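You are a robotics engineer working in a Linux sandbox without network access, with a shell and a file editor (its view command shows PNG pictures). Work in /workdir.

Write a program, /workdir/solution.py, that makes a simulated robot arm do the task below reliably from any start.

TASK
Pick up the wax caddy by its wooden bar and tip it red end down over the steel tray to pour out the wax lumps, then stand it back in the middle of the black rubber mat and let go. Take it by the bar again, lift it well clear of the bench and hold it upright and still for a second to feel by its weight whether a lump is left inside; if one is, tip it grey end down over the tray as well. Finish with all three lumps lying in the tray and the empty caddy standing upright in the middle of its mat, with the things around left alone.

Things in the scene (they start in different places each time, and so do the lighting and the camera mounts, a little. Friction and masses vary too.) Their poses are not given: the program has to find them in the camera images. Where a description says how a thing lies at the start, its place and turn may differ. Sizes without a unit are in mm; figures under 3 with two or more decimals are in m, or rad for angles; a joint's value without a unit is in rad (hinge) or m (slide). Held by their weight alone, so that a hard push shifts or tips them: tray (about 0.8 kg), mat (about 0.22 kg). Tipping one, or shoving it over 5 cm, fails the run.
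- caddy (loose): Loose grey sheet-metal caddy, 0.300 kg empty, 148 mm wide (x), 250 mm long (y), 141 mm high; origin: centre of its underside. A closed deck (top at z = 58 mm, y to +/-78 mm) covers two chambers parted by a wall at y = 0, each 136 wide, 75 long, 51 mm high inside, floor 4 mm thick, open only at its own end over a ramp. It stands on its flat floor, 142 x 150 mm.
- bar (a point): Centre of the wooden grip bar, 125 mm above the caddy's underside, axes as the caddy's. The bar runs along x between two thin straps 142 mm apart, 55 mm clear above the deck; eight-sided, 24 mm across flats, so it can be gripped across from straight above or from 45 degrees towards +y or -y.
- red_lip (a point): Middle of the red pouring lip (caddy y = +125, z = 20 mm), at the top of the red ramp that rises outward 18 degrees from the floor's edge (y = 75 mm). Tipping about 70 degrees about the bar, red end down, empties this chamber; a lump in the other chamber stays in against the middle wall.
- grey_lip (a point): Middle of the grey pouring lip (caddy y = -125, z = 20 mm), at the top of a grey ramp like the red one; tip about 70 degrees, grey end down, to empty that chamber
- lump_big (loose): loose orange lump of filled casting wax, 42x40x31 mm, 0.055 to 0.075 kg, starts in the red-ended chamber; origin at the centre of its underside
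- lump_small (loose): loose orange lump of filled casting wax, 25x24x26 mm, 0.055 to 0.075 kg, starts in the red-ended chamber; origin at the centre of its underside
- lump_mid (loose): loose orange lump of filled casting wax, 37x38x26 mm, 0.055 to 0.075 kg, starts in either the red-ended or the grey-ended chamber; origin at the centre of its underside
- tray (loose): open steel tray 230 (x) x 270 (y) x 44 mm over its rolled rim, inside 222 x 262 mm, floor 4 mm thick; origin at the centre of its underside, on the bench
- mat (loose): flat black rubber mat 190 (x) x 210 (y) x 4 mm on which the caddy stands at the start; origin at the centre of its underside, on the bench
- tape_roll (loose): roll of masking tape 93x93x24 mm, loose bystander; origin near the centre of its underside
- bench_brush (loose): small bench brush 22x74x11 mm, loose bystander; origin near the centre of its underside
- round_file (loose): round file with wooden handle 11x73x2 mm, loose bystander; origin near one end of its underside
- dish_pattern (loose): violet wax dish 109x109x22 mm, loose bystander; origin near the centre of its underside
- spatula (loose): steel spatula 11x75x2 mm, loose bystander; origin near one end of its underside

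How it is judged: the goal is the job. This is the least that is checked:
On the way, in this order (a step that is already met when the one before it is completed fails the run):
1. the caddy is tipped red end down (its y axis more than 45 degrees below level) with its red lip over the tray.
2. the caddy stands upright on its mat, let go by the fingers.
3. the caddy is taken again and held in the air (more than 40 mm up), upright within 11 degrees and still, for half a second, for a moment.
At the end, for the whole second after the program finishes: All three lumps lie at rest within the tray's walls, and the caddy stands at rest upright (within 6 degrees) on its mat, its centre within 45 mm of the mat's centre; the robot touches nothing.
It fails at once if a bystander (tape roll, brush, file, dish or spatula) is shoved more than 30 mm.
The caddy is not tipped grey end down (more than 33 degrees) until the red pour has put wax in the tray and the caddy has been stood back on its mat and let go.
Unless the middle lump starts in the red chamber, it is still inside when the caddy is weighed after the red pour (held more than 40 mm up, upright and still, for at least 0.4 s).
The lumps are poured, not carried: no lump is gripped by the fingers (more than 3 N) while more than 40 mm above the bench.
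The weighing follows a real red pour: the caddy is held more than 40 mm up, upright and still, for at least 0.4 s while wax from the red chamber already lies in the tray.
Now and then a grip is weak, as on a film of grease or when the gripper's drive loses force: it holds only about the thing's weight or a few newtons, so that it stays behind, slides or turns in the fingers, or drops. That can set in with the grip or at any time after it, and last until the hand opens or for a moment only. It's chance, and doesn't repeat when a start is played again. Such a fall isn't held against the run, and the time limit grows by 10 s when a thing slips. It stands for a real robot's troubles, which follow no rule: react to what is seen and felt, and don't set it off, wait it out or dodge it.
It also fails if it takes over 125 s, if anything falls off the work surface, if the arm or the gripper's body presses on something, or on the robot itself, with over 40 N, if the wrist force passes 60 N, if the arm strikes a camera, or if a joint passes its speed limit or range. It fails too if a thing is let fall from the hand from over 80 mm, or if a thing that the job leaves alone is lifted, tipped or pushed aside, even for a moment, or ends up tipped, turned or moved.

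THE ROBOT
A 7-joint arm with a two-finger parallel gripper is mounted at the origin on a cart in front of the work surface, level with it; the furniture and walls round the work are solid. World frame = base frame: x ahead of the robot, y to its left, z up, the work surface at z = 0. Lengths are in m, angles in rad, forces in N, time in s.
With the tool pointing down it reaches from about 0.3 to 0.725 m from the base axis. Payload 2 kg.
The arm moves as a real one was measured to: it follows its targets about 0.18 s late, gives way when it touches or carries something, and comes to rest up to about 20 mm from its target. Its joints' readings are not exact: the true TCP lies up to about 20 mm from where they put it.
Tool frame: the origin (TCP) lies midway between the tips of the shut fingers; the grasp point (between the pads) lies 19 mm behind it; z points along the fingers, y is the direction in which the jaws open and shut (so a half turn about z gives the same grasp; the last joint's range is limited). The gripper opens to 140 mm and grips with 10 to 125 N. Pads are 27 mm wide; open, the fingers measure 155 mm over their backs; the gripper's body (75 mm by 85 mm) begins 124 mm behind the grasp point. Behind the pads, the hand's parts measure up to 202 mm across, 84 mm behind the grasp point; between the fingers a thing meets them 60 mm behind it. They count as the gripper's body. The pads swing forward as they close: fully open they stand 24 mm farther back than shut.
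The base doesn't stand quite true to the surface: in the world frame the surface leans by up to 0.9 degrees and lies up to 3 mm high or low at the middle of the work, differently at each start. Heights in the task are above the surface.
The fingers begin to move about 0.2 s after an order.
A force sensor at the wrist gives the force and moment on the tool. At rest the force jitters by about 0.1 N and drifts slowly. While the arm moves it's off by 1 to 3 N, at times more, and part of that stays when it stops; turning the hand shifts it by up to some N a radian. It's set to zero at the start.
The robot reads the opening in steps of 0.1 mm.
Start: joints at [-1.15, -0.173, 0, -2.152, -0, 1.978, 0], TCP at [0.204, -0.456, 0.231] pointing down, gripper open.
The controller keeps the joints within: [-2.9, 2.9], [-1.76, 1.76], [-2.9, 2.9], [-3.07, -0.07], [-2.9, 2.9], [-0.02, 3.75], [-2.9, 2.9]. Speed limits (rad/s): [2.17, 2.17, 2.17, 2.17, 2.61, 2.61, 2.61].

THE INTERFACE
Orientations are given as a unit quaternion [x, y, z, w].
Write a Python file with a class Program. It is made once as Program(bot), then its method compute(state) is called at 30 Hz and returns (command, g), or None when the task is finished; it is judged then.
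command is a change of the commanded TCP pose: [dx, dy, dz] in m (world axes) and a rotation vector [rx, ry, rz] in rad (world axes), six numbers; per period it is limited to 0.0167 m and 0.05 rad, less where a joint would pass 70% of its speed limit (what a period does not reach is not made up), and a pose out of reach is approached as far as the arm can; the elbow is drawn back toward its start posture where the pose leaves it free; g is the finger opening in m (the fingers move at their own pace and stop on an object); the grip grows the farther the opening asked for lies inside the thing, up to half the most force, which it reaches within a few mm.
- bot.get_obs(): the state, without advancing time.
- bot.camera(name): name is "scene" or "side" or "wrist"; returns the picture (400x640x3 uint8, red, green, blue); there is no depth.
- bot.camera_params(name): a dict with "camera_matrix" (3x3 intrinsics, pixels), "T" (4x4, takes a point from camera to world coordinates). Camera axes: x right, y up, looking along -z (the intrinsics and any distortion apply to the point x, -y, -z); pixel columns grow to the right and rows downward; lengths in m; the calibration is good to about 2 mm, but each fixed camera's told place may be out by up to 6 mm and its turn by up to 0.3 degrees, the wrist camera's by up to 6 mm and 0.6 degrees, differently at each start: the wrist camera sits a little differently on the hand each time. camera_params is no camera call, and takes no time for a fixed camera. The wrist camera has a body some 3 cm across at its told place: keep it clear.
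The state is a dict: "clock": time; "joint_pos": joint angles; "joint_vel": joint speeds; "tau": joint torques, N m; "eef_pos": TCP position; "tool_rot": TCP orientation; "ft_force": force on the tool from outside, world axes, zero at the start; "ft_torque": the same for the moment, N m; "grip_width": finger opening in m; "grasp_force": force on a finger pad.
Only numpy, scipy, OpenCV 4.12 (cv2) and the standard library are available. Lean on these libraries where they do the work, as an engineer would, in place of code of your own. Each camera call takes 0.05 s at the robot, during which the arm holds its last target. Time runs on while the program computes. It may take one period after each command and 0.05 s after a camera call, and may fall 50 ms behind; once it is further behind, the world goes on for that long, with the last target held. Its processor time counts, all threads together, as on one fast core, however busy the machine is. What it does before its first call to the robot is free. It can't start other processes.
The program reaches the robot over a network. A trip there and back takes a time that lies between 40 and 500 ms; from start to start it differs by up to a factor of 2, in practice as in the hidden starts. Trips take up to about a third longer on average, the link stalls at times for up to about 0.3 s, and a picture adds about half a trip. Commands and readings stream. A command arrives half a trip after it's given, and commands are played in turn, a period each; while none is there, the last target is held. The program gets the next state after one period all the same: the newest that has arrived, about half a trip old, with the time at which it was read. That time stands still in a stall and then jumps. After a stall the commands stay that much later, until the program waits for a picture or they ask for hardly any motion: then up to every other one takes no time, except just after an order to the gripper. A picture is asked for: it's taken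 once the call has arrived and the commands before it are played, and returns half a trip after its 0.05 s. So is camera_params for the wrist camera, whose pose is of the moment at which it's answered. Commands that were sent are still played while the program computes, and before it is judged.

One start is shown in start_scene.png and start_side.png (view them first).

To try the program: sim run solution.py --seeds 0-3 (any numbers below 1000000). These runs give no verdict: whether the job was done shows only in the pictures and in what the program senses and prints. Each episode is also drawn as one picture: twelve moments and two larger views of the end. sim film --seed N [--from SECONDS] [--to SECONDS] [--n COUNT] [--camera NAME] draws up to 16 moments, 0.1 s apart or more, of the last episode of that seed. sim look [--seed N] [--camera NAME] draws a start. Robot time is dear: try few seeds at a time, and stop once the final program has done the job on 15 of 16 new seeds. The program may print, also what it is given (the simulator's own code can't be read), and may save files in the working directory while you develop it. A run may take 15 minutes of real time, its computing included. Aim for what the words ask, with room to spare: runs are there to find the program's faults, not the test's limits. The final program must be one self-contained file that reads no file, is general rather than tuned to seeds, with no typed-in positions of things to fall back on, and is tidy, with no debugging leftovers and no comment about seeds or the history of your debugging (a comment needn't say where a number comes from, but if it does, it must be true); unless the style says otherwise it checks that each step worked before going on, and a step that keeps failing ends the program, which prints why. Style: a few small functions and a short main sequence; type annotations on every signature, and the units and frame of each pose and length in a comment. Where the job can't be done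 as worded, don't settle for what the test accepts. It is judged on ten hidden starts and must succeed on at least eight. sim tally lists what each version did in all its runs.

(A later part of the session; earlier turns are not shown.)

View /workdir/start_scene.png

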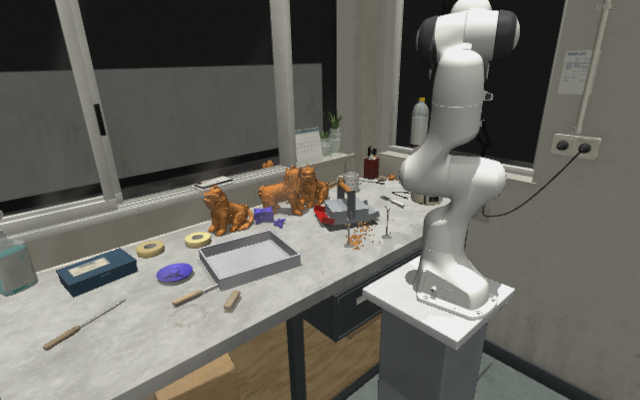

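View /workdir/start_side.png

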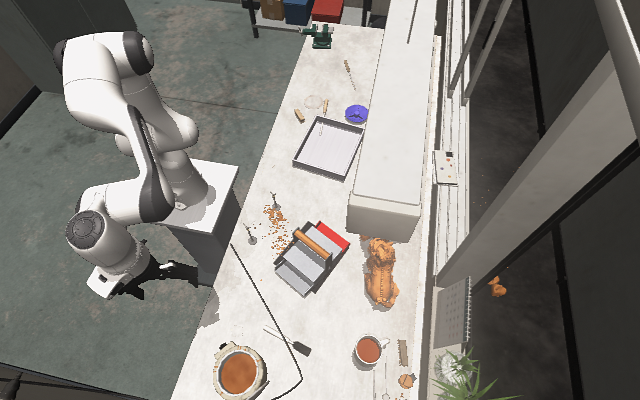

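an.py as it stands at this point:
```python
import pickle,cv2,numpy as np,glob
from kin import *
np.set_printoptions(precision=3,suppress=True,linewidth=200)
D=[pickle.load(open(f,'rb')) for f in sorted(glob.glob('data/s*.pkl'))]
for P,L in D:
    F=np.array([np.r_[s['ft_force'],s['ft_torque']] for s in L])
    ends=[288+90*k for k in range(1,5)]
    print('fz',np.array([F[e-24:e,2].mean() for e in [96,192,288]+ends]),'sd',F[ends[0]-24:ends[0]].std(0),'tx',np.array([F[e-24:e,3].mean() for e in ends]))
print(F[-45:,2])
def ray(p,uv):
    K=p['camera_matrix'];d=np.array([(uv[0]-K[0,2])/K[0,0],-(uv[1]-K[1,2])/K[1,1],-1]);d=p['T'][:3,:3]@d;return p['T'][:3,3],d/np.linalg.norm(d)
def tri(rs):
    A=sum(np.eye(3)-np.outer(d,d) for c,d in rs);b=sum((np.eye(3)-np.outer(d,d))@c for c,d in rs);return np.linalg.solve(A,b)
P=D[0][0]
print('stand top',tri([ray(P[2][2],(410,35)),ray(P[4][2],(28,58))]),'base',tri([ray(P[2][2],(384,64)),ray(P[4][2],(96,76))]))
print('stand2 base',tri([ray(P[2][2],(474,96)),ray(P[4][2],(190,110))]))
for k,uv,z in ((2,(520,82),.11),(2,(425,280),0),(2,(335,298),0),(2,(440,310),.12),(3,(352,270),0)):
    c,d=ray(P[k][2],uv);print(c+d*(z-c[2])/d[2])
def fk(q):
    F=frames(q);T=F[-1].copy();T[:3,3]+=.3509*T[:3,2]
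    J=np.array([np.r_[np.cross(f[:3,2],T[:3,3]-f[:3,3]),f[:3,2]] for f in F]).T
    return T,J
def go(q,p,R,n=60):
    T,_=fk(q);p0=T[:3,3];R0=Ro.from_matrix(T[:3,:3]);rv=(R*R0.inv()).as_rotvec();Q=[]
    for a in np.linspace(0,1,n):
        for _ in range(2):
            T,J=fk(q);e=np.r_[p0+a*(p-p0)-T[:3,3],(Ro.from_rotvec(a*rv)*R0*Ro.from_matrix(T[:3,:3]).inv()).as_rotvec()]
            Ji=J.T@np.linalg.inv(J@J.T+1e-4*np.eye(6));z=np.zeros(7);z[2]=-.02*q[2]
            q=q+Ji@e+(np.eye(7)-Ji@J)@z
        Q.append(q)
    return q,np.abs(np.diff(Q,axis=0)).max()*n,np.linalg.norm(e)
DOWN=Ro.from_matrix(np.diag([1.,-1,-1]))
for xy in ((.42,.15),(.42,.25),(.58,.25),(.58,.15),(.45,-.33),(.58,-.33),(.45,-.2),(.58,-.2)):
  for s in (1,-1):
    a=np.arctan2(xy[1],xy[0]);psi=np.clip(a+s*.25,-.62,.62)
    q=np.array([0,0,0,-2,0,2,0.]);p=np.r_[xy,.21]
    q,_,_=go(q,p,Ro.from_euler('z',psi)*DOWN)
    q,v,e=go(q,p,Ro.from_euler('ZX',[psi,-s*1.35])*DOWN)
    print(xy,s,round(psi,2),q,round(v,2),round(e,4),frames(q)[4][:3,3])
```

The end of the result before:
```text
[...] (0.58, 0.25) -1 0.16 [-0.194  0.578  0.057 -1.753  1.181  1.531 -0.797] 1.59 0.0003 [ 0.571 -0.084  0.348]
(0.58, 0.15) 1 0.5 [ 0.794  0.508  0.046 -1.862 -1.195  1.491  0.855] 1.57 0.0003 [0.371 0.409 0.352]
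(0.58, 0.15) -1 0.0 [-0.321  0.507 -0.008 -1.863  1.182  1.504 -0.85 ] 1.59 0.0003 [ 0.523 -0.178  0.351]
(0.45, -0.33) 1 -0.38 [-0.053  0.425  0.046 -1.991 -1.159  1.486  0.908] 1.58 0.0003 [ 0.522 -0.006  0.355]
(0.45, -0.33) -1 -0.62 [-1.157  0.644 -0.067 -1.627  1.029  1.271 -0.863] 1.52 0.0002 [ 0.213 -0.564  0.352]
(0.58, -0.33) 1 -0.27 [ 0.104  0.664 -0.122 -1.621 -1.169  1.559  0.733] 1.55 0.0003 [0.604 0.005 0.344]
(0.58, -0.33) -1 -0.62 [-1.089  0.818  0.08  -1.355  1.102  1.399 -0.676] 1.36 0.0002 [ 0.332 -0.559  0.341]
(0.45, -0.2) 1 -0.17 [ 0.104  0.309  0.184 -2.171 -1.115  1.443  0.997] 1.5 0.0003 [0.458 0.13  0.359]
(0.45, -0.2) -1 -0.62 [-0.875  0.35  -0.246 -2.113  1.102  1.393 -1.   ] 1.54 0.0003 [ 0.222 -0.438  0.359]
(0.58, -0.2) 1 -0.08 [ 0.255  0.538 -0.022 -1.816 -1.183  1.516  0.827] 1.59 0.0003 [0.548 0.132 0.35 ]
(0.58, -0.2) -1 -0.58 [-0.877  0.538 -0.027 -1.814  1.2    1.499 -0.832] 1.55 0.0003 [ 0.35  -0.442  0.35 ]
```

```bash
cd /workdir; cat > vis.py <<'E'
from dataclasses import dataclass
import cv2
import numpy as np
from scipy.ndimage import map_coordinates
from scipy.optimize import minimize
from scipy.spatial.transform import Rotation

Array = np.ndarray
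BAR_Z = 0.125
MAT_SIZE = (0.190, 0.210, 0.004)
TRAY_SIZE = (0.230, 0.270, 0.044)
BAR = np.array([[x, 0.013 * np.cos(a), 0.013 * np.sin(a)] for x in (-0.070, 0.070) for a in np.pi / 8 + np.arange(8) * np.pi / 4])
RAMP = np.array([[x, y, z - BAR_Z] for x in (-0.071, 0.071) for y, z in ((0.089, 0.008), (0.125, 0.020), (0.120, 0.040),(0.089, 0.030))])
BODY = np.array([[x, y, z - BAR_Z] for x in (-0.074, 0.074) for s in (-1,1) for y, z in ((s*0.075, 0), (s*0.125, 0.018), (s*0.125, 0.042), (s*0.078,0.058))])
CELL = 0.003
MAP_ORIGIN = np.array([0.22, -0.60])
MAP_SHAPE = (200, 380)
HAND_OUTLINE = np.array([[60, 400], [105, 245], [222, 203], [248, 203], [248, 280], [300, 305], [365, 305], [416, 280], [416, 203], [442, 203], [565, 245], [625, 400]])

def pose(position, rotation):
    T=np.eye(4);T[:3,:3]=rotation.as_matrix();T[:3,3]=position;return T
def level(x,y,z,yaw): return pose([x,y,z],Rotation.from_euler('z',yaw))
def carry(T,p): return p@T[:3,:3].T+T[:3,3]

@dataclass
class View:
    rgb: Array
    P: Array
    def project(self, points):
        h = points @ self.P[:, :3].T + self.P[:, 3]
        return h[:, :2] / h[:, 2:]
    def clear(self):
        return cv2.fillPoly(np.ones(self.rgb.shape[:2], np.float32), [HAND_OUTLINE], 0)
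    def colours(self):
        hue, sat, val = cv2.split(cv2.cvtColor(self.rgb.astype(np.float32), cv2.COLOR_RGB2HSV))
        hue = (hue + 180) % 360 - 180
        vivid = np.clip((sat - 0.22) / 0.2, 0, 1) * (sat*val > 14)
        return vivid * (np.abs(hue) < 12), vivid * (np.abs(hue - 26) < 12)
    def from_above(self, image, z):
        cell = np.array([[0, CELL, MAP_ORIGIN[0]], [CELL, 0, MAP_ORIGIN[1]], [0, 0, z], [0, 0, 1]])
        return cv2.warpPerspective(image * self.clear(), self.P @ cell, MAP_SHAPE[::-1], flags=cv2.INTER_LINEAR | cv2.WARP_INVERSE_MAP)
def mk(rgb,p): return View(rgb,p['camera_matrix']@np.diag([1.,-1,-1])@np.linalg.inv(p['T'])[:3])

def patch(yaw, half_x, half_y, shift_y=0.):
    x, y = np.mgrid[-62:63, -62:63].astype(np.float32) * CELL
    u, v = x * np.cos(yaw) + y * np.sin(yaw), y * np.cos(yaw) - x * np.sin(yaw) - shift_y
    return np.clip(0.5 + np.minimum(half_x - abs(u), half_y - abs(v)) / CELL, 0, 1).astype(np.float32)

def correlate(m,k): return cv2.filter2D(m,-1,k/np.maximum(k,0).sum(),borderType=cv2.BORDER_CONSTANT)
def best_match(score, yaws, z):
    scores = np.array([score(yaw) for yaw in yaws])
    k, *cell = np.unravel_index(scores.argmax(), scores.shape)
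    return level(*(MAP_ORIGIN + CELL * np.array(cell)), z, yaws[k]), float(scores.max())

def merged(views,images,z):
    seen=sum(v.from_above(np.float32(1),z) for v in views)
    return sum(v.from_above(i,z) for v,i in zip(views,images))/np.maximum(seen,1)

def find_tray(views):
    hx, hy, z = TRAY_SIZE[0] / 2, TRAY_SIZE[1] / 2, TRAY_SIZE[2]
    def edges(v):
        g=np.log(v.rgb.max(2).astype(np.float32)+10)
        return np.minimum(np.hypot(cv2.Sobel(g,-1,1,0),cv2.Sobel(g,-1,0,1)),.5)*2
    e=merged(views,[edges(v) for v in views],z)
    def score(yaw):
        ring=lambda a,b: patch(yaw,hx+a,hy+a)-patch(yaw,hx+b,hy+b)
        return correlate(e,ring(.002,-.007))-correlate(e,ring(.018,.009))*.5-correlate(e,ring(-.03,-.1))*.5
    return best_match(score,np.radians(np.arange(-90,90,3)),z)

def spot_caddy(views):
    red,wood=zip(*(v.colours() for v in views))
    red,wood=merged(views,red,.02),merged(views,wood,BAR_Z)
    def score(yaw):
        bar=correlate(wood,patch(yaw,.07,.012)*2-patch(yaw,.07,.03))
        return np.maximum(bar,0)*correlate(red,patch(yaw,.07,.02,.108))
    return best_match(score,np.radians(np.arange(-180,180,8)),BAR_Z)

def enclosed(sums, pixels):
    hull = pixels[cv2.convexHull(pixels.astype(np.float32), returnPoints=False)[:, 0]]
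    step = np.roll(hull, -1, axis=0) - hull
    along = hull + step * np.linspace(0.0125, 0.9875, 40)[:, None, None]
    return float(map_coordinates(sums, [along[..., 1], along[..., 0] - 0.5], order=1, mode="nearest").mean(0) @ step[:, 1]), cv2.contourArea(hull.astype(np.float32))

def fit_caddy(view, guess, free):
    sums=[np.cumsum((2*m-1)*view.clear(),axis=1) for m in view.colours()]
    def moved(x):
        x=np.r_[x,np.zeros(6-free)]
        return guess@pose(x[:3],Rotation.from_euler('zxy',x[3:]*10))
    def parts(x):
        return np.array([enclosed(s,view.project(carry(moved(x),p))) for s,p in zip(sums,(RAMP,BAR))])
    x=np.zeros(free)
    for size in (.012,.004):
        r=minimize(lambda x:-parts(x)[:,0].sum(),x,method='Nelder-Mead',options=dict(initial_simplex=x+np.vstack([np.zeros(free),size*np.eye(free)]),xatol=2e-4,fatol=1.));x=r.x
    p=parts(x)
    return moved(x),p[:,0]/p[:,1]

def find_mat(view,caddy):
    val=view.rgb.max(2).astype(np.float32)
    bench=np.percentile(val[:200],75)
    m=np.clip((0.33*bench-val)/(0.06*bench),-1,1)
    m[view.colours()[1]>.3]=0
    for part in (BODY,):
        cv2.fillConvexPoly(m,cv2.convexHull(view.project(carry(caddy,part)).round().astype(np.int32)),0)
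    z=caddy[2,3]-BAR_Z
    d=view.from_above(m.astype(np.float32),z)
    return best_match(lambda yaw:correlate(d,patch(yaw,MAT_SIZE[0]/2,MAT_SIZE[1]/2)),np.radians(np.arange(-90,90,3)),z),m
E
cat > t1.py <<'E'
from vis import *
import pickle,glob,time
np.set_printoptions(precision=4,suppress=True,linewidth=200)
D=[pickle.load(open(f,'rb')) for f in sorted(glob.glob('data/s*.pkl'))]
def d(T): return np.r_[T[:3,3],np.degrees(Rotation.from_matrix(T[:3,:3]).as_euler('ZXY'))]
def draw(im,v,T,pts,c):
    cv2.polylines(im,[cv2.convexHull(((v.project(carry(T,pts))+.5)*2-.5).round().astype(np.int32))],True,c,1)
def rect(s): return np.array([[a*s[0]/2,b*s[1]/2,0] for a in(-1,1) for b in(-1,1)])
out=[]
for P,L in D:
    V=[mk(P[k][1],P[k][2]) for k in (2,4)]
    t=time.time();T,s=find_tray(V);print('tray',d(T),s,time.time()-t)
    t=time.time();C,s=spot_caddy(V);print('caddy',d(C),s,time.time()-t)
    v=V[int(C[1,3]>0)]
    t=time.time();C6,s=fit_caddy(v,C,6);print('  6',d(C6),s,time.time()-t)
    t=time.time();C,s=fit_caddy(v,C,4);print('  4',d(C),s,time.time()-t)
    Cm,s=fit_caddy(mk(P[3][1],P[3][2]),C,4);print('  mid',d(Cm),s)
    (M,s),m=find_mat(v,C);print('mat',d(M),s)
    row=[]
    for v in V:
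        im=cv2.resize(v.rgb[...,::-1],None,fx=2,fy=2,interpolation=cv2.INTER_CUBIC)
        draw(im,v,T,rect(TRAY_SIZE),(0,255,0));draw(im,v,M,rect(MAT_SIZE),(0,255,255));draw(im,v,C,BAR,(255,255,0));draw(im,v,C,RAMP,(255,255,0))
        row.append(im[80:580,360:940])
    out.append(np.hstack(row))
cv2.imwrite('a.png',np.hstack([np.vstack(out[:3]),np.vstack(out[3:])]))
E
OMP_NUM_THREADS=1 python3 t1.py
```

View /workdir/a.png

```text
tray [  0.526  -0.243   0.044 -12.      0.      0.   ] 0.5580151677131653 1.5323021411895752
caddy [  0.535   0.108   0.125 -44.      0.      0.   ] 0.44789406657218933 0.6593818664550781
  6 [  0.5318   0.1113   0.148  -42.6259  -0.3603  -0.022 ] [0.9785 0.3523] 0.18509984016418457
  4 [  0.5324   0.1108   0.1454 -42.6622   0.       0.    ] [0.9848 0.3606] 0.0897529125213623
  mid [  0.5325   0.1054   0.1392 -43.0167   0.       0.    ] [0.0097 0.8221]
mat [  0.532    0.114    0.0204 -42.       0.       0.    ] 0.10243380814790726
tray [ 0.421  0.219  0.044 -9.     0.     0.   ] 0.47915399074554443 1.2820866107940674
caddy [ 0.568 -0.231  0.125 -4.     0.     0.   ] 0.5984639525413513 0.6887552738189697
  6 [ 0.5666 -0.2269  0.1311  0.2425  0.1986 -1.3899] [0.6673 0.9525] 0.09675860404968262
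  4 [ 0.5661 -0.2274  0.1338 -0.1711  0.      0.    ] [0.6425 0.9529] 0.08052921295166016
  mid [ 0.5691 -0.2264  0.1383 -1.5794  0.      0.    ] [0.9988 0.3085]
mat [ 0.817   0.165   0.0088 42.      0.      0.    ] 0.04391361027956009
tray [ 0.481 -0.324  0.044 -9.     0.     0.   ] 0.4896158277988434 1.3198552131652832
caddy [ 0.511  0.303  0.125 36.     0.     0.   ] 0.8811478018760681 0.6655983924865723
  6 [ 0.5025  0.2962  0.131  34.9725 -0.4782 -1.1353] [0.8806 0.9655] 0.1319141387939453
  4 [ 0.5031  0.2969  0.1285 34.7392  0.      0.    ] [0.8865 0.9727] 0.06729602813720703
  mid [ 0.5072  0.2984  0.1221 35.8617  0.      0.    ] [0.0753 0.8687]
mat [ 0.514   0.285   0.0035 24.      0.      0.    ] 0.08271501958370209
tray [ 0.544 -0.24   0.044 -9.     0.     0.   ] 0.4479842782020569 1.5439097881317139
caddy [ 0.499  0.285  0.125 -4.     0.     0.   ] 0.6205106377601624 0.7391064167022705
  6 [ 0.5011  0.284   0.1305 -1.6958  1.691  -2.2208] [0.4778 0.9201] 0.10825157165527344
  4 [ 0.5044  0.2843  0.1291 -1.7825  0.      0.    ] [0.4527 0.9078] 0.09490132331848145
  mid [ 0.5026  0.2868  0.1165 -2.2758  0.      0.    ] [-0.3481  0.7895]
mat [ 0.505   0.264   0.0041 -0.      0.      0.    ] 0.03947969898581505
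tray [ 0.532 -0.33   0.044  6.     0.     0.   ] 0.5521670579910278 1.4806733131408691
caddy [  0.457   0.261   0.125 -12.      0.      0.   ] 0.7617704272270203 0.7546563148498535
  6 [ 0.4615  0.2584  0.1332 -8.9888  0.678  -1.0673] [0.7427 0.9843] 0.13619756698608398
  4 [ 0.4618  0.2586  0.1321 -8.651   0.      0.    ] [0.737  0.9861] 0.10280060768127441
  mid [ 0.4644  0.2539  0.1336 -8.4804  0.      0.    ] [-0.3012  0.8865]
mat [ 0.466   0.258   0.0071 -0.      0.      0.    ] 0.06055702641606331
tray [0.547 0.18  0.044 3.    0.    0.   ] 0.3886752724647522 1.1932897567749023
caddy [ 0.52  -0.198  0.125 -4.     0.     0.   ] 0.5109845399856567 0.4138951301574707
  6 [ 0.52   -0.1949  0.1218 -6.1662  2.9029  2.4071] [0.3602 0.9869] 0.0664215087890625
  4 [ 0.514  -0.1961  0.1295 -6.6791  0.      0.    ] [0.3042 0.9592] 0.04658031463623047
  mid [ 0.5168 -0.1938  0.1395 -7.5321  0.      0.    ] [0.9959 0.5673]
mat [ 0.505  -0.18    0.0045  6.      0.      0.    ] 0.09062942117452621
```

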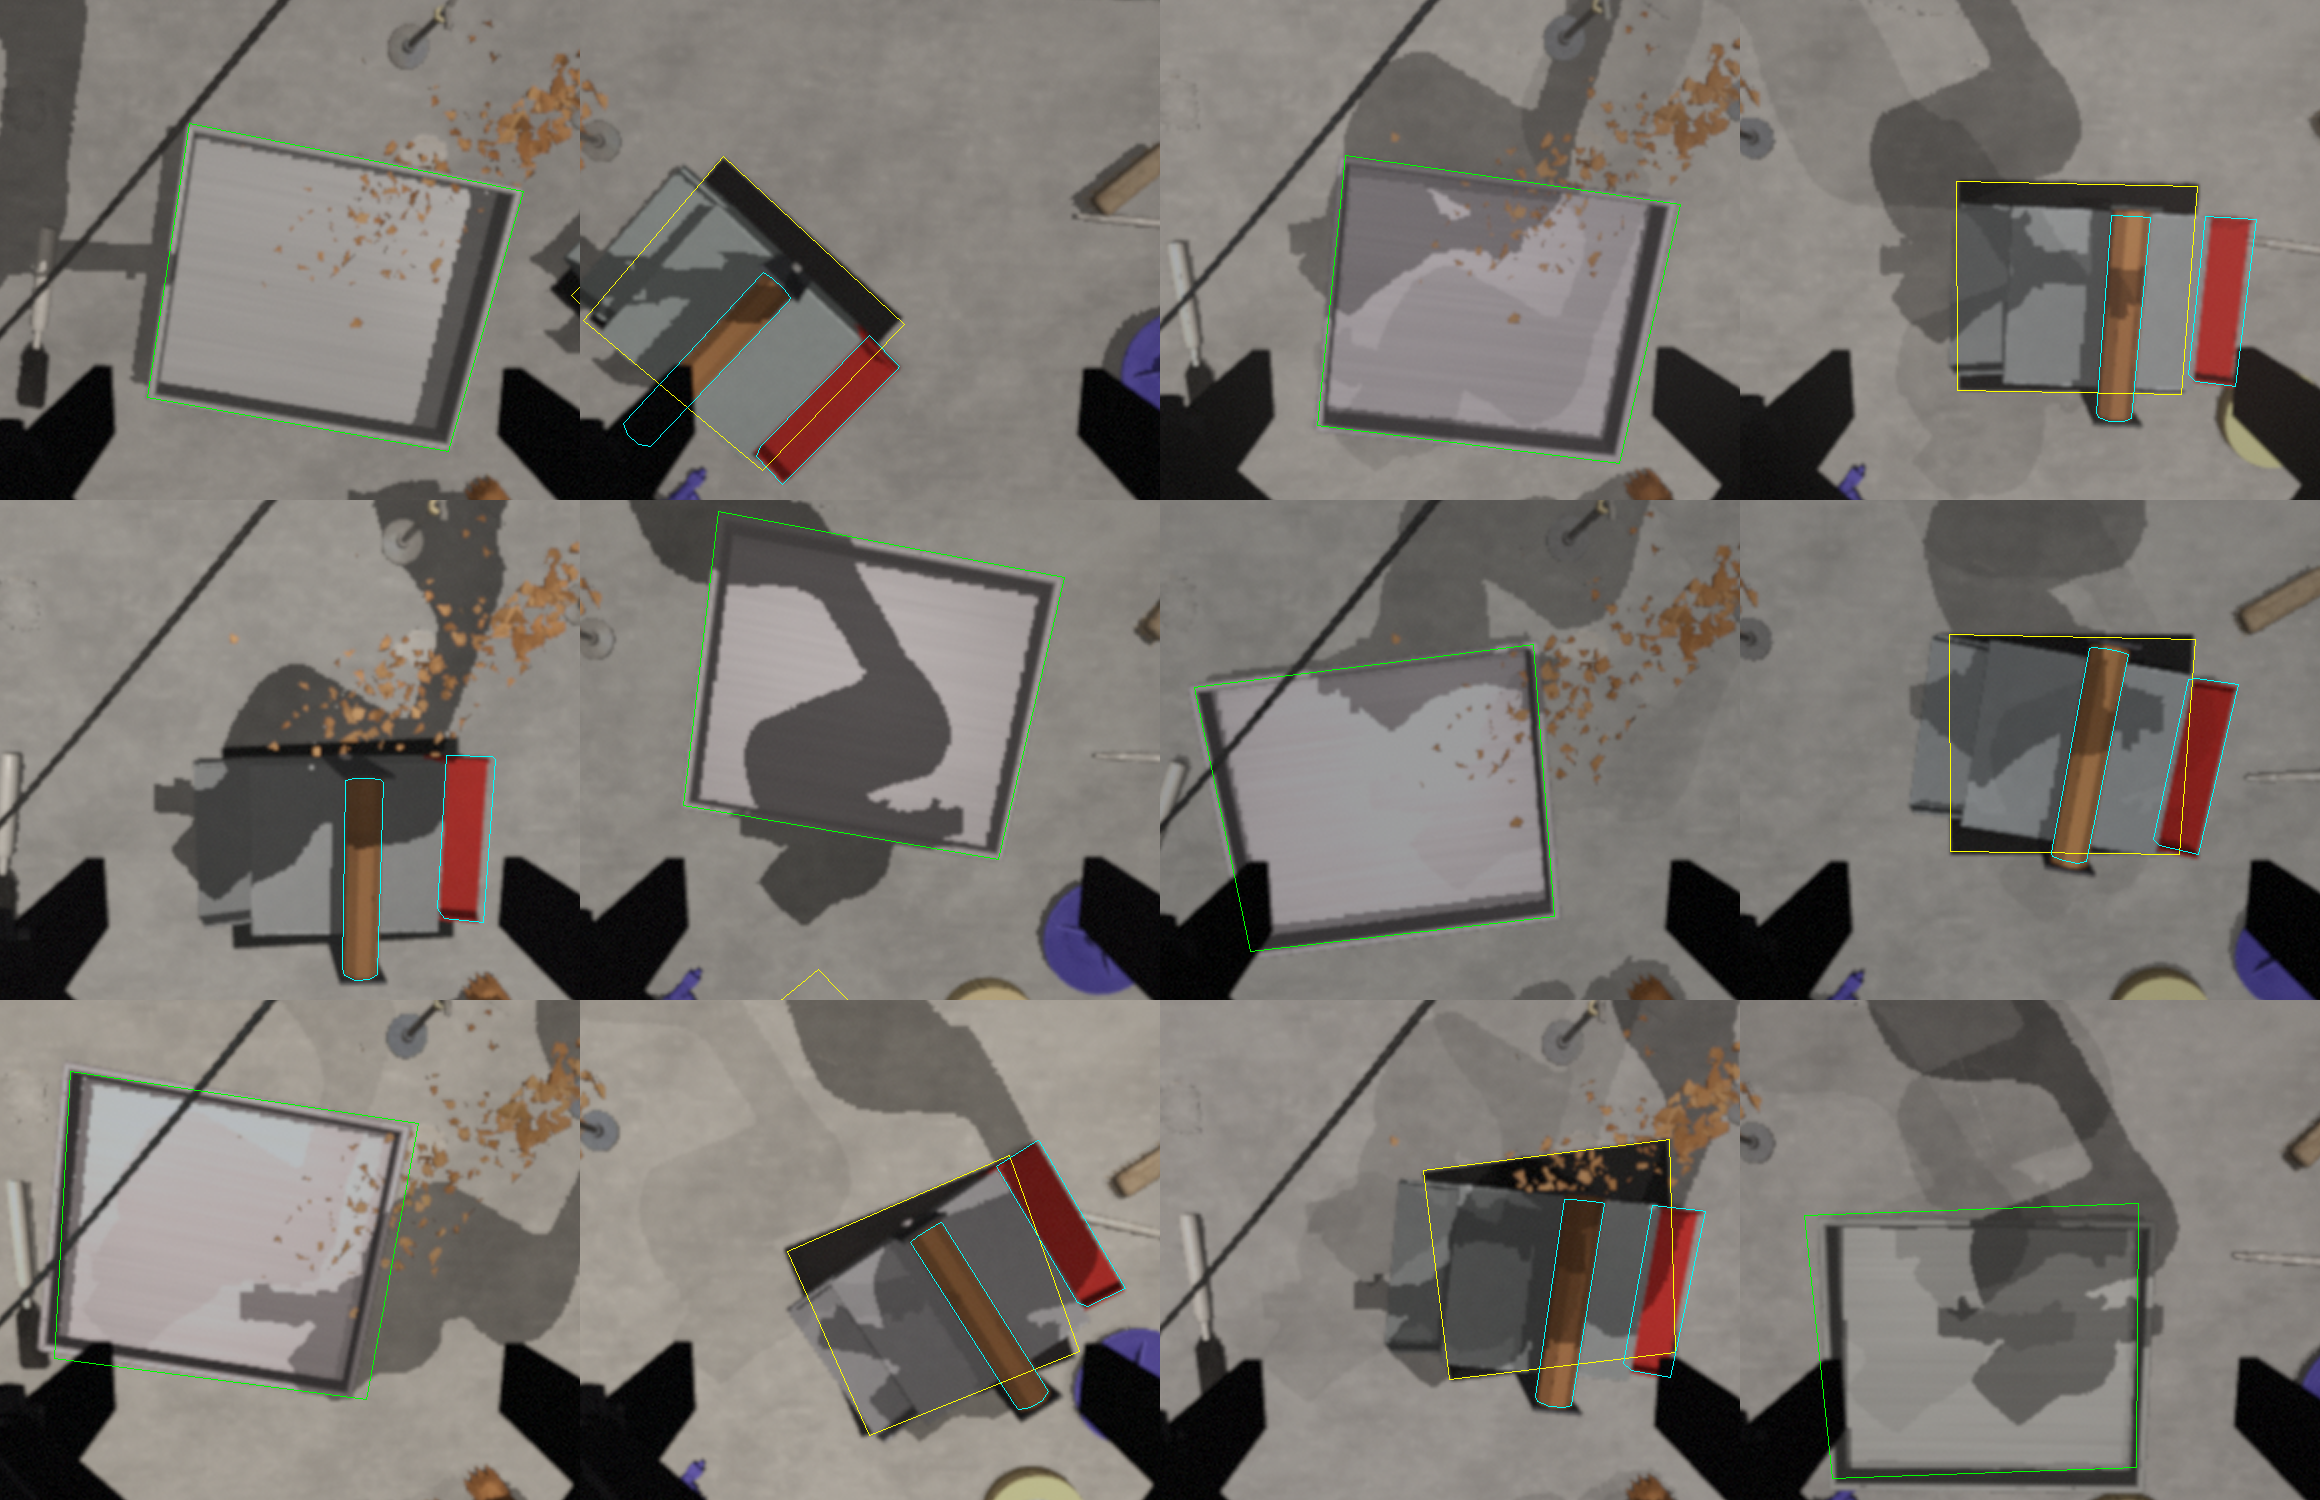

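```bash
cd /workdir; cat > solution.py <<'E'
"""Pour the wax lumps out of the caddy into the tray, weighing the caddy between the pours.

Lengths are in m, angles in rad, forces in N, times in s. A pose is a 4x4 matrix in the world
frame unless its comment names another. The caddy's frame has its origin at the centre of the
bar, x along the bar, y towards the red end and z up.
"""
from collections import deque
from collections.abc import Callable, Generator
from dataclasses import dataclass
from typing import Any

import cv2
import numpy as np
from scipy.ndimage import map_coordinates
from scipy.optimize import minimize
from scipy.spatial.transform import Rotation

Array = np.ndarray
Steps = Generator[Array, None, Any]  # yields one TCP increment (m, rad, world axes) per period

RATE = 30  # control periods per s
RED, GREY = 1, -1  # the caddy's ends, as the sign of its y axis

BAR_Z = 0.125  # m, bar above the caddy's underside
BAR_WIDTH = 0.024  # m, across flats
MAT_HALF = (0.095, 0.105)  # m, mat frame
TRAY_HALF = (0.115, 0.135)  # m, tray frame
TRAY_Z = 0.044  # m, rim above the bench
EMPTY_WEIGHT = 0.300 * 9.81  # N
LUMP_WEIGHT = 0.055 * 9.81  # N, the lightest lump

# Corners of the caddy's parts: m, caddy frame.
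BAR = np.array([[x, 0.013 * np.cos(a), 0.013 * np.sin(a)]
                for x in (-0.070, 0.070) for a in np.pi / 8 + np.arange(8) * np.pi / 4])
RED_RAMP = np.array([[x, y, z - BAR_Z] for x in (-0.071, 0.071) for y, z in ((0.089, 0.008), (0.125, 0.020))])
BODY = np.array([[x, end * y, z - BAR_Z] for x in (-0.074, 0.074) for end in (RED, GREY)
                 for y, z in ((0.075, 0.0), (0.125, 0.018), (0.125, 0.042), (0.078, 0.058))])

# The bench map: rows along world x, columns along world y.
CELL = 0.003  # m
MAP_ORIGIN = np.array([0.24, -0.58])  # m, world x and y of cell (0, 0)
MAP_SHAPE = (180, 360)
# What the open hand hides in the wrist picture: pixel column, row.
OPEN_HAND = np.array([[60, 400], [105, 245], [222, 203], [248, 203], [248, 280], [300, 305],
                      [365, 305], [416, 280], [416, 203], [442, 203], [565, 245], [625, 400]])

OPEN, AJAR, SHUT = 0.14, 0.07, 0.0  # m, finger openings
GRIP_Z = -0.030  # m, caddy frame: the TCP when the bar is held
LOOK_Z = 0.29  # m, world: the TCP when taking a picture
CARRY_Z = 0.255  # m, world: the bar when carried
POUR_Z = 0.220  # m, world: the bar when pouring
POUR_TILT = np.radians(75)


class Failure(Exception):
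    """The job cannot go on; the message says why."""


class Slip(Exception):
    """The bar is not, or no longer, firmly in the fingers."""


def pose(position: Any, rotation: Rotation) -> Array:
    """Pose from a position (m) and a rotation, both in the same frame."""
    matrix = np.eye(4)
    matrix[:3, :3], matrix[:3, 3] = rotation.as_matrix(), position
    return matrix


def level(x: float, y: float, z: float, yaw: float = 0.0) -> Array:
    """Upright pose at x, y, z (m), turned by yaw (rad) about z."""
    return pose([x, y, z], Rotation.from_euler("z", yaw))


def hand_at(z: float) -> Array:
    """TCP pose in an upright frame: pointing down, z (m) above its origin, jaws along its y."""
    return pose([0, 0, z], Rotation.from_euler("x", np.pi))


def yaw_of(frame: Array) -> float:
    """Heading (rad) of a pose's x axis."""
    return float(np.arctan2(frame[1, 0], frame[0, 0]))


def tilt_of(frame: Array) -> float:
    """Angle (rad) between a pose's z axis and the vertical."""
    return float(np.arccos(np.clip(frame[2, 2], -1, 1)))


def gap(start: Array, end: Array) -> Array:
    """Shift (m) and rotation vector (rad) from one pose to another, world axes."""
    return np.r_[end[:3, 3] - start[:3, 3], Rotation.from_matrix(end[:3, :3] @ start[:3, :3].T).as_rotvec()]


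def shifted(frame: Array, step: Any) -> Array:
    """A pose moved by a shift (m) and a rotation vector (rad), world axes."""
    return pose(frame[:3, 3] + step[:3], Rotation.from_rotvec(step[3:]) * Rotation.from_matrix(frame[:3, :3]))


def raised(frame: Array, height: float) -> Array:
    """A pose moved up by height (m, world z)."""
    return level(0, 0, height) @ frame


@dataclass
class View:
    """A wrist picture."""
    rgb: Array
    projection: Array  # 3x4, world point (m) to pixel
    clear: Array  # 1 where the hand does not hide the scene, else 0

    def pixels(self, frame: Array, points: Array) -> Array:
        """Pixels of points (m) given in the frame of a pose."""
        rays = np.c_[points, np.ones(len(points))] @ (self.projection @ frame).T
        return rays[:, :2] / rays[:, 2:]

    def red_and_orange(self) -> tuple[Array, Array]:
        """How red (the ramp) and how orange (wood and wax) each pixel is, 0 to 1."""
        hue, saturation, value = cv2.split(cv2.cvtColor(self.rgb.astype(np.float32), cv2.COLOR_RGB2HSV))
        hue = (hue + 180) % 360 - 180  # degrees
        vivid = np.clip((saturation - 0.22) / 0.2, 0, 1) * (saturation * value > 14)
        return vivid * (abs(hue) < 12), vivid * (abs(hue - 26) < 12)

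    def on_map(self, image: Array, z: float) -> Array:
        """A per-pixel image laid on the bench map at height z (m, world); 0 where unseen."""
        cell = np.array([[0, CELL, MAP_ORIGIN[0]], [CELL, 0, MAP_ORIGIN[1]], [0, 0, z], [0, 0, 1]])
        return cv2.warpPerspective((image * self.clear).astype(np.float32), self.projection @ cell,
                                   MAP_SHAPE[::-1], flags=cv2.INTER_LINEAR | cv2.WARP_INVERSE_MAP)


def mosaic(views: list[View], image: Callable[[View], Array], z: float) -> Array:
    """Mean of the views' images on the bench map at height z (m, world)."""
    seen = sum(view.on_map(view.clear, z) for view in views)
    return sum(view.on_map(image(view), z) for view in views) / np.maximum(seen, 1)


def patch(yaw: float, half: tuple[float, float], grow: float = 0.0, offset: float = 0.0) -> Array:
    """Map kernel of a rectangle turned by yaw (rad); half sizes, growth and y offset in m, own frame."""
    x, y = np.mgrid[-62:63, -62:63] * CELL
    along, across = x * np.cos(yaw) + y * np.sin(yaw), y * np.cos(yaw) - x * np.sin(yaw) - offset
    return np.clip(0.5 + (np.minimum(half[0] - abs(along), half[1] - abs(across)) + grow) / CELL, 0, 1)


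def match(image: Array, kernel: Array) -> Array:
    """Correlation of a map with a kernel; 1 for a perfect match."""
    kernel = (kernel / kernel[kernel > 0].sum()).astype(np.float32)
    return cv2.filter2D(image, -1, kernel, borderType=cv2.BORDER_CONSTANT)


def best_place(name: str, score: Callable[[float], Array], yaws: Array, z: float, least: float) -> Array:
    """Upright pose at height z (m, world) with the best score over the map and the yaws (rad)."""
    scores = np.array([score(yaw) for yaw in yaws])
    if scores.max() < least:
        raise Failure(f"the {name} cannot be seen")
    turn, *cell = np.unravel_index(scores.argmax(), scores.shape)
    return level(*(MAP_ORIGIN + CELL * np.array(cell)), z, yaws[turn])


def find_tray(views: list[View]) -> Array:
    """Pose of the centre of the tray's rim: a ring of edges, plain inside and out."""
    def edges(view: View) -> Array:
        light = np.log(view.rgb.max(axis=2).astype(np.float32) + 10)
        return np.minimum(2 * np.hypot(cv2.Sobel(light, -1, 1, 0), cv2.Sobel(light, -1, 0, 1)), 1)

    def score(yaw: float) -> Array:
        rim, outside, inside = (patch(yaw, TRAY_HALF, outer) - patch(yaw, TRAY_HALF, inner)
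                                for outer, inner in ((0.002, -0.007), (0.018, 0.009), (-0.03, -0.1)))
        return match(image, rim / rim.sum() - 0.5 * outside / outside.sum() - 0.5 * inside / inside.sum())

    image = mosaic(views, edges, TRAY_Z)
    return best_place("tray", score, np.radians(np.arange(-90, 90, 4)), TRAY_Z, least=0.2)


def spot_caddy(views: list[View]) -> Array:
    """Rough pose of the caddy: an orange strip with the red ramp beside it."""
    def score(yaw: float) -> Array:
        bar = match(wood, 2 * patch(yaw, (0.07, 0.012)) - patch(yaw, (0.07, 0.03)))
        return np.maximum(bar, 0) * match(red, patch(yaw, (0.07, 0.02), offset=0.108))

    red = mosaic(views, lambda view: view.red_and_orange()[0], 0.02)
    wood = mosaic(views, lambda view: view.red_and_orange()[1], BAR_Z)
    return best_place("caddy", score, np.radians(np.arange(-96, 97, 8)), BAR_Z, least=0.03)


def sum_inside(row_sums: Array, pixels: Array) -> float:
    """Sum of an image over the convex hull of pixels, from its running row sums (Green's theorem)."""
    hull = pixels[cv2.convexHull(pixels.astype(np.float32), returnPoints=False)[:, 0]]
    sides = np.roll(hull, -1, axis=0) - hull
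    column, row = (hull + sides * np.linspace(0.0125, 0.9875, 40)[:, None, None]).T
    return float(map_coordinates(row_sums, [row, column - 0.5], order=1, mode="nearest").mean(axis=1) @ sides[:, 1])


def fit_caddy(view: View, guess: Array, free: int) -> tuple[Array, float]:
    """Caddy pose that best covers the red and wood pixels, and the share of its outline that they fill.

    free is 4 to vary the guess's place and yaw only, or 6 to vary its tilt too.
    """
    def moved(x: Array) -> Array:
        x = np.r_[x, np.zeros(6 - free)]  # m, caddy frame; the turns as arcs at 0.1 m
        return guess @ pose(x[:3], Rotation.from_euler("zxy", x[3:] / 0.1))

    def cover(x: Array, sums: list[Array]) -> float:
        frame = moved(x)
        return sum(sum_inside(image, view.pixels(frame, part)) for image, part in zip(sums, (RED_RAMP, BAR)))

    votes = [np.cumsum((2 * colour - 1) * view.clear, axis=1) for colour in view.red_and_orange()]
    best = np.zeros(free)
    for size in (0.015, 0.004):  # m
        simplex = best + size * np.vstack([np.zeros(free), np.eye(free)])
        best = minimize(lambda x: -cover(x, votes), best, method="Nelder-Mead",
                        options={"initial_simplex": simplex, "xatol": 2e-4, "fatol": 1.0}).x
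    area = cover(best, 2 * [np.cumsum(view.clear, axis=1)])
    return moved(best), 0.5 + 0.5 * cover(best, votes) / max(area, 1.0)


def find_mat(view: View, caddy: Array) -> Array:
    """Pose of the centre of the mat's top, from the black border round the caddy that stands on it."""
    value = view.rgb.max(axis=2).astype(np.float32)
    dark = np.clip((0.33 - value / np.percentile(value[:200], 75)) / 0.06, -1, 1)
    dark[view.red_and_orange()[1] > 0.3] = 0
    cv2.fillConvexPoly(dark, cv2.convexHull(view.pixels(caddy, BODY).round().astype(np.int32)), 0)
    z = caddy[2, 3] - BAR_Z  # m, world
    image = view.on_map(dark, z)
    distance = np.linalg.norm(MAP_ORIGIN + CELL * np.indices(MAP_SHAPE).transpose(1, 2, 0) - caddy[:2, 3], axis=2)
    return best_place("mat", lambda yaw: match(image, patch(yaw, MAT_HALF)) * (distance < 0.06),
                      yaw_of(caddy) + np.radians(np.arange(-30, 31, 3)), z, least=0.01)


def wax_area(view: View, tray: Array) -> float:
    """Area (m^2) of the wax lumps within the tray's walls, leaving out crumbs."""
    walls = np.array([[x * TRAY_HALF[0], y * TRAY_HALF[1], 0] for x, y in ((1, 1), (1, -1), (-1, -1), (-1, 1))])
    inside = cv2.fillConvexPoly(np.zeros_like(view.clear), view.pixels(tray, walls).round().astype(np.int32), 1)
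    wax = (view.on_map(view.red_and_orange()[1] * inside, 0.02) > 0.5).astype(np.uint8)
    lumps = cv2.morphologyEx(wax, cv2.MORPH_OPEN, cv2.getStructuringElement(cv2.MORPH_ELLIPSE, (5, 5)))
    return float(lumps.sum() * CELL ** 2)


class Arm:
    """Moves, readings and pictures."""

    def __init__(self, bot: Any) -> None:
        self.bot = bot
        camera = bot.camera_params("wrist")
        self.states = deque([bot.get_obs()], maxlen=RATE)
        self.target = self.tcp  # the commanded TCP pose
        self.opening = OPEN  # m
        self.holding = False
        self.lens = camera["camera_matrix"] @ np.diag([1.0, -1.0, -1.0])
        self.mount = np.linalg.inv(self.tcp) @ camera["T"]  # camera pose, tool frame

    @property
    def tcp(self) -> Array:
        """The measured TCP pose."""
        return pose(self.states[-1]["eef_pos"], Rotation.from_quat(self.states[-1]["tool_rot"]))

    def recent(self, key: str, seconds: float) -> Array:
        """A state entry's readings over the last seconds (1 s at most)."""
        return np.array([state[key] for state in self.states][-round(seconds * RATE):])

    def step(self, change: Array) -> Steps:
        """One period's change of the target (m, rad, world axes), watching the grip."""
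        self.target = shifted(self.target, change)
        yield change
        if self.holding and self.states[-1]["grip_width"] < 0.015:
            self.holding = False
            raise Slip

    def wait(self, seconds: float) -> Steps:
        """Hold the target."""
        for _ in range(round(seconds * RATE)):
            yield from self.step(np.zeros(6))

    def rest(self) -> Steps:
        """Wait out the link's and the arm's lag, until the TCP stands still."""
        yield from self.wait(0.6)
        for _ in range(2 * RATE):
            fresh = np.ptp(self.recent("clock", 0.2)) > 0.1
            if fresh and np.ptp(self.recent("eef_pos", 0.2), axis=0).max() < 0.0004:
                return
            yield from self.wait(1 / RATE)

    def move(self, goal: Array, speed: float = 0.25, turn_rate: float = 0.8) -> Steps:
        """Take the target smoothly to a TCP pose at a mean speed (m/s) and turn rate (rad/s)."""
        way = gap(self.target, goal)
        seconds = 0.3 + max(np.linalg.norm(way[:3]) / speed, np.linalg.norm(way[3:]) / turn_rate)
        for share in np.diff(0.5 - 0.5 * np.cos(np.linspace(0, np.pi, round(seconds * RATE) + 1))):
            yield from self.step(share * way)

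    def settle(self, goal: Array, tolerance: float) -> Steps:
        """Trim the target until the measured TCP is within tolerance (m) of a pose."""
        yield from self.rest()
        for _ in range(3):
            error = gap(self.tcp, goal)
            if np.linalg.norm(error[:3]) < tolerance and np.linalg.norm(error[3:]) < 0.035:
                return
            yield from self.move(shifted(self.target, error))
            yield from self.rest()

    def picture(self) -> View:
        """A wrist picture; the arm must be at rest."""
        rgb = self.bot.camera("wrist")
        self.states.append(self.bot.get_obs())
        clear = cv2.fillPoly(np.ones(rgb.shape[:2], np.float32), [OPEN_HAND], 0)
        return View(rgb, self.lens @ np.linalg.inv(self.tcp @ self.mount)[:3], clear)

    def look_at(self, place: Array) -> Steps:
        """Picture of an upright pose from above, with the hand open and turned as that pose."""
        self.opening = OPEN
        yield from self.move(level(*place[:2, 3], 0, yaw_of(place)) @ level(0.03, 0, 0) @ hand_at(LOOK_Z), speed=0.3)
        yield from self.rest()
        return self.picture()

    def load(self, seconds: float) -> Steps:
        """Mean downward force (N, world z) on the still hand."""
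        yield from self.wait(seconds)
        return -float(self.recent("ft_force", seconds)[:, 2].mean())


def locate(arm: Arm, near: Array) -> Steps:
    """The caddy's pose and the picture it was found in, looking from above a rough pose."""
    view = yield from arm.look_at(near)
    caddy, filled = fit_caddy(view, spot_caddy([view]), free=6)
    print('fit', caddy[:3,3], tilt_of(caddy), filled)
    if tilt_of(caddy) < 0.12:
        caddy, filled = fit_caddy(view, level(*caddy[:3, 3], yaw_of(caddy)), free=4)
    print('fit', caddy[:3,3], yaw_of(caddy), filled)
    return caddy, view


def take(arm: Arm, caddy: Array) -> Steps:
    grip = caddy @ hand_at(GRIP_Z)
    arm.opening = AJAR
    yield from arm.move(caddy @ hand_at(0.04))
    yield from arm.move(grip, speed=0.1)
    yield from arm.settle(grip, 0.004)
    tare = yield from arm.load(0.6)
    print('at grip', arm.states[-1]['clock'], gap(grip, arm.tcp), tare)
    arm.opening = SHUT
    yield from arm.wait(1.5)
    print('closed', arm.states[-1]['grip_width'], arm.states[-1]['grasp_force'], arm.states[-1]['ft_force'], gap(grip, arm.tcp))
    arm.holding = True
    stand = arm.tcp
    yield from arm.move(raised(arm.target, 0.075), speed=0.06)
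    yield from arm.rest()
    weight = (yield from arm.load(1.0)) - tare
    print('weight', arm.states[-1]['clock'], weight, gap(stand, arm.tcp))
    arm.picture()
    return weight


def pour(arm: Arm, tray: Array, end: int) -> Steps:
    yaw = np.clip(np.arctan2(tray[1, 3], tray[0, 3]) + 0.25 * end, -0.6, 0.6)
    over = level(*tray[:2, 3], CARRY_Z, yaw)
    tipped = raised(over, POUR_Z - CARRY_Z) @ pose([0, 0, 0], Rotation.from_euler("x", -end * POUR_TILT))
    start = raised(arm.target, CARRY_Z + GRIP_Z - arm.target[2, 3])
    yield from arm.move(start, speed=0.12)
    yield from arm.move(over @ hand_at(GRIP_Z), speed=0.22)
    yield from arm.move(tipped @ hand_at(GRIP_Z), turn_rate=0.35)
    yield from arm.rest()
    yield from arm.wait(0.5)
    print('tipped', arm.states[-1]['clock'], gap(tipped @ hand_at(GRIP_Z), arm.tcp))
    arm.picture()
    yield from arm.move(over @ hand_at(GRIP_Z), turn_rate=0.6)


def put_down(arm: Arm, mat: Array) -> Steps:
    stand = raised(mat, BAR_Z) @ hand_at(GRIP_Z)
    yield from arm.move(raised(stand, arm.target[2, 3] - stand[2, 3]), speed=0.22)
    yield from arm.move(raised(stand, 0.025), speed=0.12)
    yield from arm.settle(raised(stand, 0.025), 0.008)
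    hanging = yield from arm.load(0.2)
    for _ in range(3 * RATE):
        yield from arm.step(np.array([0, 0, -0.02 / RATE, 0, 0, 0]))
        if hanging + arm.recent("ft_force", 0.1)[:, 2].mean() > 2.0:
            break
    yield from arm.rest()
    print('down', arm.states[-1]['clock'], gap(stand, arm.tcp), arm.states[-1]['ft_force'])
    arm.holding, arm.opening = False, AJAR
    yield from arm.wait(0.8)
    yield from arm.move(raised(arm.target, 0.09), speed=0.15)


def job(arm: Arm) -> Steps:
    views = []
    for y in (-0.26, 0.24):
        views.append((yield from arm.look_at(level(0.5, y, 0))))
    tray = find_tray(views)
    print('tray', tray[:3,3], yaw_of(tray))
    caddy, view = yield from locate(arm, spot_caddy(views))
    mat = find_mat(view, caddy)
    print('mat', mat[:3,3], yaw_of(mat))
    yield from take(arm, caddy)
    yield from pour(arm, tray, RED)
    yield from put_down(arm, mat)
    view = yield from arm.look_at(level(*tray[:3,3]))
    print('wax', wax_area(view, tray)*1e6)
    caddy, view = yield from locate(arm, mat)
    weight = yield from take(arm, caddy)
    if weight > EMPTY_WEIGHT + LUMP_WEIGHT / 2:
        yield from pour(arm, tray, GREY)
    yield from put_down(arm, mat)
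    caddy, view = yield from locate(arm, mat)
    view = yield from arm.look_at(level(*tray[:3,3]))
    print('wax', wax_area(view, tray)*1e6)


class Program:
    def __init__(self, bot: Any) -> None:
        self.arm = Arm(bot)
        self.steps = job(self.arm)

    def compute(self, state: dict[str, Any]) -> tuple[Array, float] | None:
        self.arm.states.append(state)
        try:
            return next(self.steps), self.arm.opening
        except StopIteration:
            return None
        except (Failure, Slip) as failure:
            print(f"Stopped: {failure!r}")
            return None
E
cat > tail.py <<'E'


import pickle, os, time
np.set_printoptions(precision=4, suppress=True, linewidth=200)
LOG, PICS = [], []
_pic = Arm.picture
def _picture(self, *a, **k):
    v = _pic(self, *a, **k); PICS.append((self.states[-1]['clock'], v.rgb, v.projection, v.clear.astype(np.uint8), self.tcp)); return v
Arm.picture = _picture
_P = Program
class Program(_P):
    def compute(self, state):
        LOG.append(dict(state, target=self.arm.target, g=self.arm.opening, holding=self.arm.holding))
        try:
            r = super().compute(state)
        except Exception:
            import traceback; print(traceback.format_exc()); r = None
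        if r is None or state['clock'] > 123:
            name = f'data/r{int(time.time())%100000}_{os.getpid()}.pkl'
            pickle.dump((PICS, LOG), open(name, 'wb')); print(name); return None
        return r
E
cat > dev.sh <<'E'
cat solution.py tail.py > dev.py; sim run dev.py --seeds $1
E
time sh dev.sh 2-5
```

```text
seed 2: ran (81.97 s, 1.48 s of it while the program computed)
  peaks (forces smoothed over 0.04 s; joint_speed as a share of its limit): {'wrist_N': 5.75, 'joint_speed': 0.55}
  printed:
    tray [ 0.528 -0.241  0.044] -0.17453292519943292
    fit [0.5352 0.1045 0.1396] 0.0137908412638922 0.9863376898604417
    fit [0.5332 0.1057 0.1475] -0.7499454866136147 0.9669220146586762
    mat [0.534  0.107  0.0225] -0.6975856090537849
    at grip 13.6167 [ 0.0022 -0.001  -0.0001 -0.0063 -0.0004  0.002 ] -0.048527989406849104
    closed 0.021252 62.714187067520015 [-2.0616 -0.7371  2.5162] [ 0.0018 -0.0016 -0.0001 -0.0065 -0.0004  0.0007]
    weight 18.225 5.364954694844035 [ 0.0036  0.0008  0.0582  0.0009 -0.0183  0.0001]
    tipped 27.9417 [-0.0021  0.0009 -0.0112  0.0211 -0.0001  0.0131]
    down 38.5833 [ 0.0008 -0.0001  0.0007 -0.0002 -0.0062 -0.0008] [-0.1791 -0.1733  4.1988]
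    wax 1422.0
    fit [0.5383 0.1066 0.1339] 0.026623625525729923 0.978742946683683
    fit [0.534  0.1097 0.1422] -0.7184945602188525 0.9717974257441058
    at grip 49.2833 [-0.0034  0.0004 -0.0005  0.0047  0.0181  0.014 ] -0.06150685658029969
    closed 0.021665999999999998 62.24839256385546 [ 1.0403  0.2902 -0.6161] [-0.0021  0.0006 -0.0003  0.0034  0.0144  0.0147]
    weight 53.9333 3.923421543008628 [ 0.0048  0.0003  0.0605  0.0009 -0.018   0.    ]
    tipped 63.4 [-0.004   0.0011 -0.0082 -0.0119  0.0017 -0.0051]
    down 73.6167 [ 0.0008 -0.0017 -0.0051 -0.0037 -0.0051 -0.0022] [-1.3099 -1.0261  3.5613]
    fit [0.5388 0.1029 0.1326] 0.04424697743977646 0.990177012104267
    fit [0.5375 0.1035 0.1426] -0.7127206248351595 0.9637008804935764
    wax 2340.0
    data/r20977_1302.pkl
seed 3: ran (90.1 s, 1.75 s of it while the program computed)
  peaks (forces smoothed over 0.04 s; joint_speed as a share of its limit): {'wrist_N': 5.85, 'joint_speed': 0.35}
  printed:
    tray [0.423 0.218 0.044] -0.17453292519943292
    fit [ 0.5657 -0.2251  0.1378] 0.04619391727698793 0.9825745224048021
    fit [ 0.5655 -0.2248  0.1233] -0.0012668840588397157 0.9862885939856219
    mat [ 0.582  -0.226  -0.0017] 0.05109299350099017
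    at grip 14.7167 [-0.0022  0.0017 -0.0013  0.0081  0.0126 -0.0173] 0.31961024232097424
    closed 0.022632 62.28269667523364 [-0.1839  0.9706  1.0281] [-0.0009  0.004  -0.0014  0.0109  0.0103 -0.0139]
    weight 19.425 4.885017206461919 [ 0.0044 -0.0027  0.0586 -0.0041 -0.0178  0.0006]
    tipped 29.825 [-0.0007 -0.0013 -0.0058  0.0092 -0.0049  0.0097]
    down 42.1 [ 0.0012  0.0014  0.0008  0.0007 -0.0079  0.0162] [-0.6087  1.2049  4.8074]
    wax 2385.0
    fit [ 0.5811 -0.2255  0.1339] 0.04761876043993533 0.9870086409163188
    fit [ 0.5838 -0.2253  0.1241] 0.05485774823679743 0.9852056171263736
    at grip 55.2833 [-0.0017  0.0027 -0.0016  0.0129  0.0109 -0.0147] 0.08634963617699166
    closed 0.02277 61.36126099572721 [-0.5783  0.5776  2.0656] [-0.0011  0.0034 -0.0016  0.0137  0.0095 -0.0085]
    weight 59.9583 3.3593941404672285 [ 0.0057 -0.0025  0.0625 -0.006  -0.0219  0.0051]
    tipped 68.7833 [-0.0026 -0.0038 -0.0168 -0.0471 -0.0003 -0.0095]
    down 80.525 [ 0.0017  0.0026 -0.0015  0.0056 -0.0083 -0.0017] [-0.6109  0.848   4.2726]
    fit [ 0.584  -0.2293  0.1402] 0.06042229252650017 0.9807305161586747
    fit [ 0.584  -0.2289  0.1222] 0.044456157958877585 0.9917217795665814
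    wax 2358.0
    data/r21012_1298.pkl
seed 4: ran (86.11 s, 1.52 s of it while the program computed)
  peaks (forces smoothed over 0.04 s; joint_speed as a share of its limit): {'wrist_N': 5.84, 'joint_speed': 0.33}
  printed:
    tray [ 0.543 -0.238  0.044] -0.1047197551196598
    fit [0.5053 0.284  0.1314] 0.016461389543883907 0.9789894847772972
    fit [0.5025 0.2841 0.1283] -0.03131373707815366 0.9843163017735852
    mat [0.504  0.266  0.0033] 0.02104614048167623
    at grip 12.3 [-0.0014 -0.0034 -0.001  -0.011   0.0107  0.0185] 0.0649769425378409
    closed 0.022632 62.27093162946403 [0.3141 1.1559 2.9902] [-0.0006 -0.0011 -0.0008 -0.0105  0.005   0.0189]
    weight 16.9917 4.733258022589327 [ 0.0044 -0.0017  0.0582 -0.0006 -0.0146 -0.0055]
    tipped 27.5 [-0.0021  0.0007 -0.0114  0.0213  0.0023  0.014 ]
    down 38.6583 [ 0.0016  0.0003  0.001  -0.0018 -0.0072 -0.0001] [0.3486 0.1296 3.5583]
    wax 1548.0000000000002
    fit [0.5041 0.2644 0.1364] 0.02653037435571859 0.9783940188514537
    fit [0.5061 0.2644 0.1287] 0.01432325590282648 0.9840428319540978
    at grip 50.4917 [-0.0025 -0.0013 -0.0009 -0.0024  0.0151  0.0157] -0.049336407979742244
    closed 0.022632 62.51303303986788 [0.9861 1.2118 0.5947] [-0.0016 -0.     -0.0009 -0.0039  0.0099  0.0174]
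    weight 55.1417 3.7989951944296823 [ 0.0052 -0.0006  0.0609  0.0023 -0.0185 -0.0029]
    tipped 65.45 [-0.0042  0.0012 -0.0082 -0.0108  0.0024 -0.0049]
    down 76.9583 [ 0.0028 -0.0024 -0.0009 -0.0081 -0.0122  0.0003] [-0.1459 -0.4494  5.0039]
    fit [0.5072 0.2602 0.1391] 0.025844723975176745 0.9795008708669519
    fit [0.5079 0.2604 0.1275] 0.02521399933422245 0.9828338929015485
    wax 2385.0
    data/r21001_1299.pkl
seed 5: ran (78.19 s, 1.62 s of it while the program computed)
  peaks (forces smoothed over 0.04 s; joint_speed as a share of its limit): {'wrist_N': 14.59, 'joint_speed': 0.33}
  printed:
    tray [ 0.48  -0.328  0.044] -0.17453292519943292
    fit [0.4976 0.293  0.1353] 0.034912662216529534 0.9961686151284099
    fit [0.5008 0.2947 0.1352] 0.6096078284526865 0.9848340842365109
    mat [0.516  0.281  0.0102] 0.4001683182133669
    at grip 14.3583 [-0.0016 -0.003  -0.001  -0.0133  0.0084 -0.0129] -0.020041282370367744
    closed 0.022355999999999997 62.97039897367285 [-1.1184  0.8211  1.2334] [-0.0033  0.0002 -0.0013 -0.0116  0.0089 -0.0089]
    weight 19.2333 5.00139239384555 [ 0.0068 -0.0017  0.0588  0.0021 -0.019  -0.0034]
    tipped 28.7333 [ 0.0204  0.0278 -0.0228  0.0805 -0.0446  0.0445]
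    down 40.9667 [-0.0007  0.0001  0.0077 -0.0057 -0.0064 -0.0021] [-3.8368 -1.2199  7.3184]
    wax 2646.0
    fit [0.5062 0.2862 0.1438] 0.044945665467799226 0.9720554505513018
    fit [0.5076 0.2873 0.1342] 0.3763010471530645 0.982671122135908
    at grip 56.1333 [ 0.0019  0.0007 -0.0001 -0.0025 -0.0007 -0.0001] -0.007737604771539349
    closed 0.022355999999999997 62.52661133185029 [-0.1712  0.2488  0.5225] [ 0.0015  0.0023 -0.0001 -0.0007 -0.0017 -0.0021]
    weight 61.0833 2.8522141279322457 [ 0.0044  0.0002  0.0625  0.0073 -0.0212 -0.0037]
    down 67.675 [ 0.0001  0.0001 -0.0017 -0.0028 -0.0059  0.0027] [-3.0662  0.2956  5.9731]
    fit [0.5127 0.2781 0.1452] 0.05571689317371324 0.988102308149893
    fit [0.5137 0.2786 0.1368] 0.39256225448685234 0.9816774264026696
    wax 2601.0
    data/r21003_1300.pkl
seed 2 drawn, picture: /workdir/pics/film_12_2.png
seed 3 drawn, picture: /workdir/pics/film_12_3.png
seed 4 drawn, picture: /workdir/pics/film_12_4.png
seed 5 drawn, picture: /workdir/pics/film_12_5.png
4 run

real	4m7.263s
user	0m0.041s
sys	0m0.004s
```

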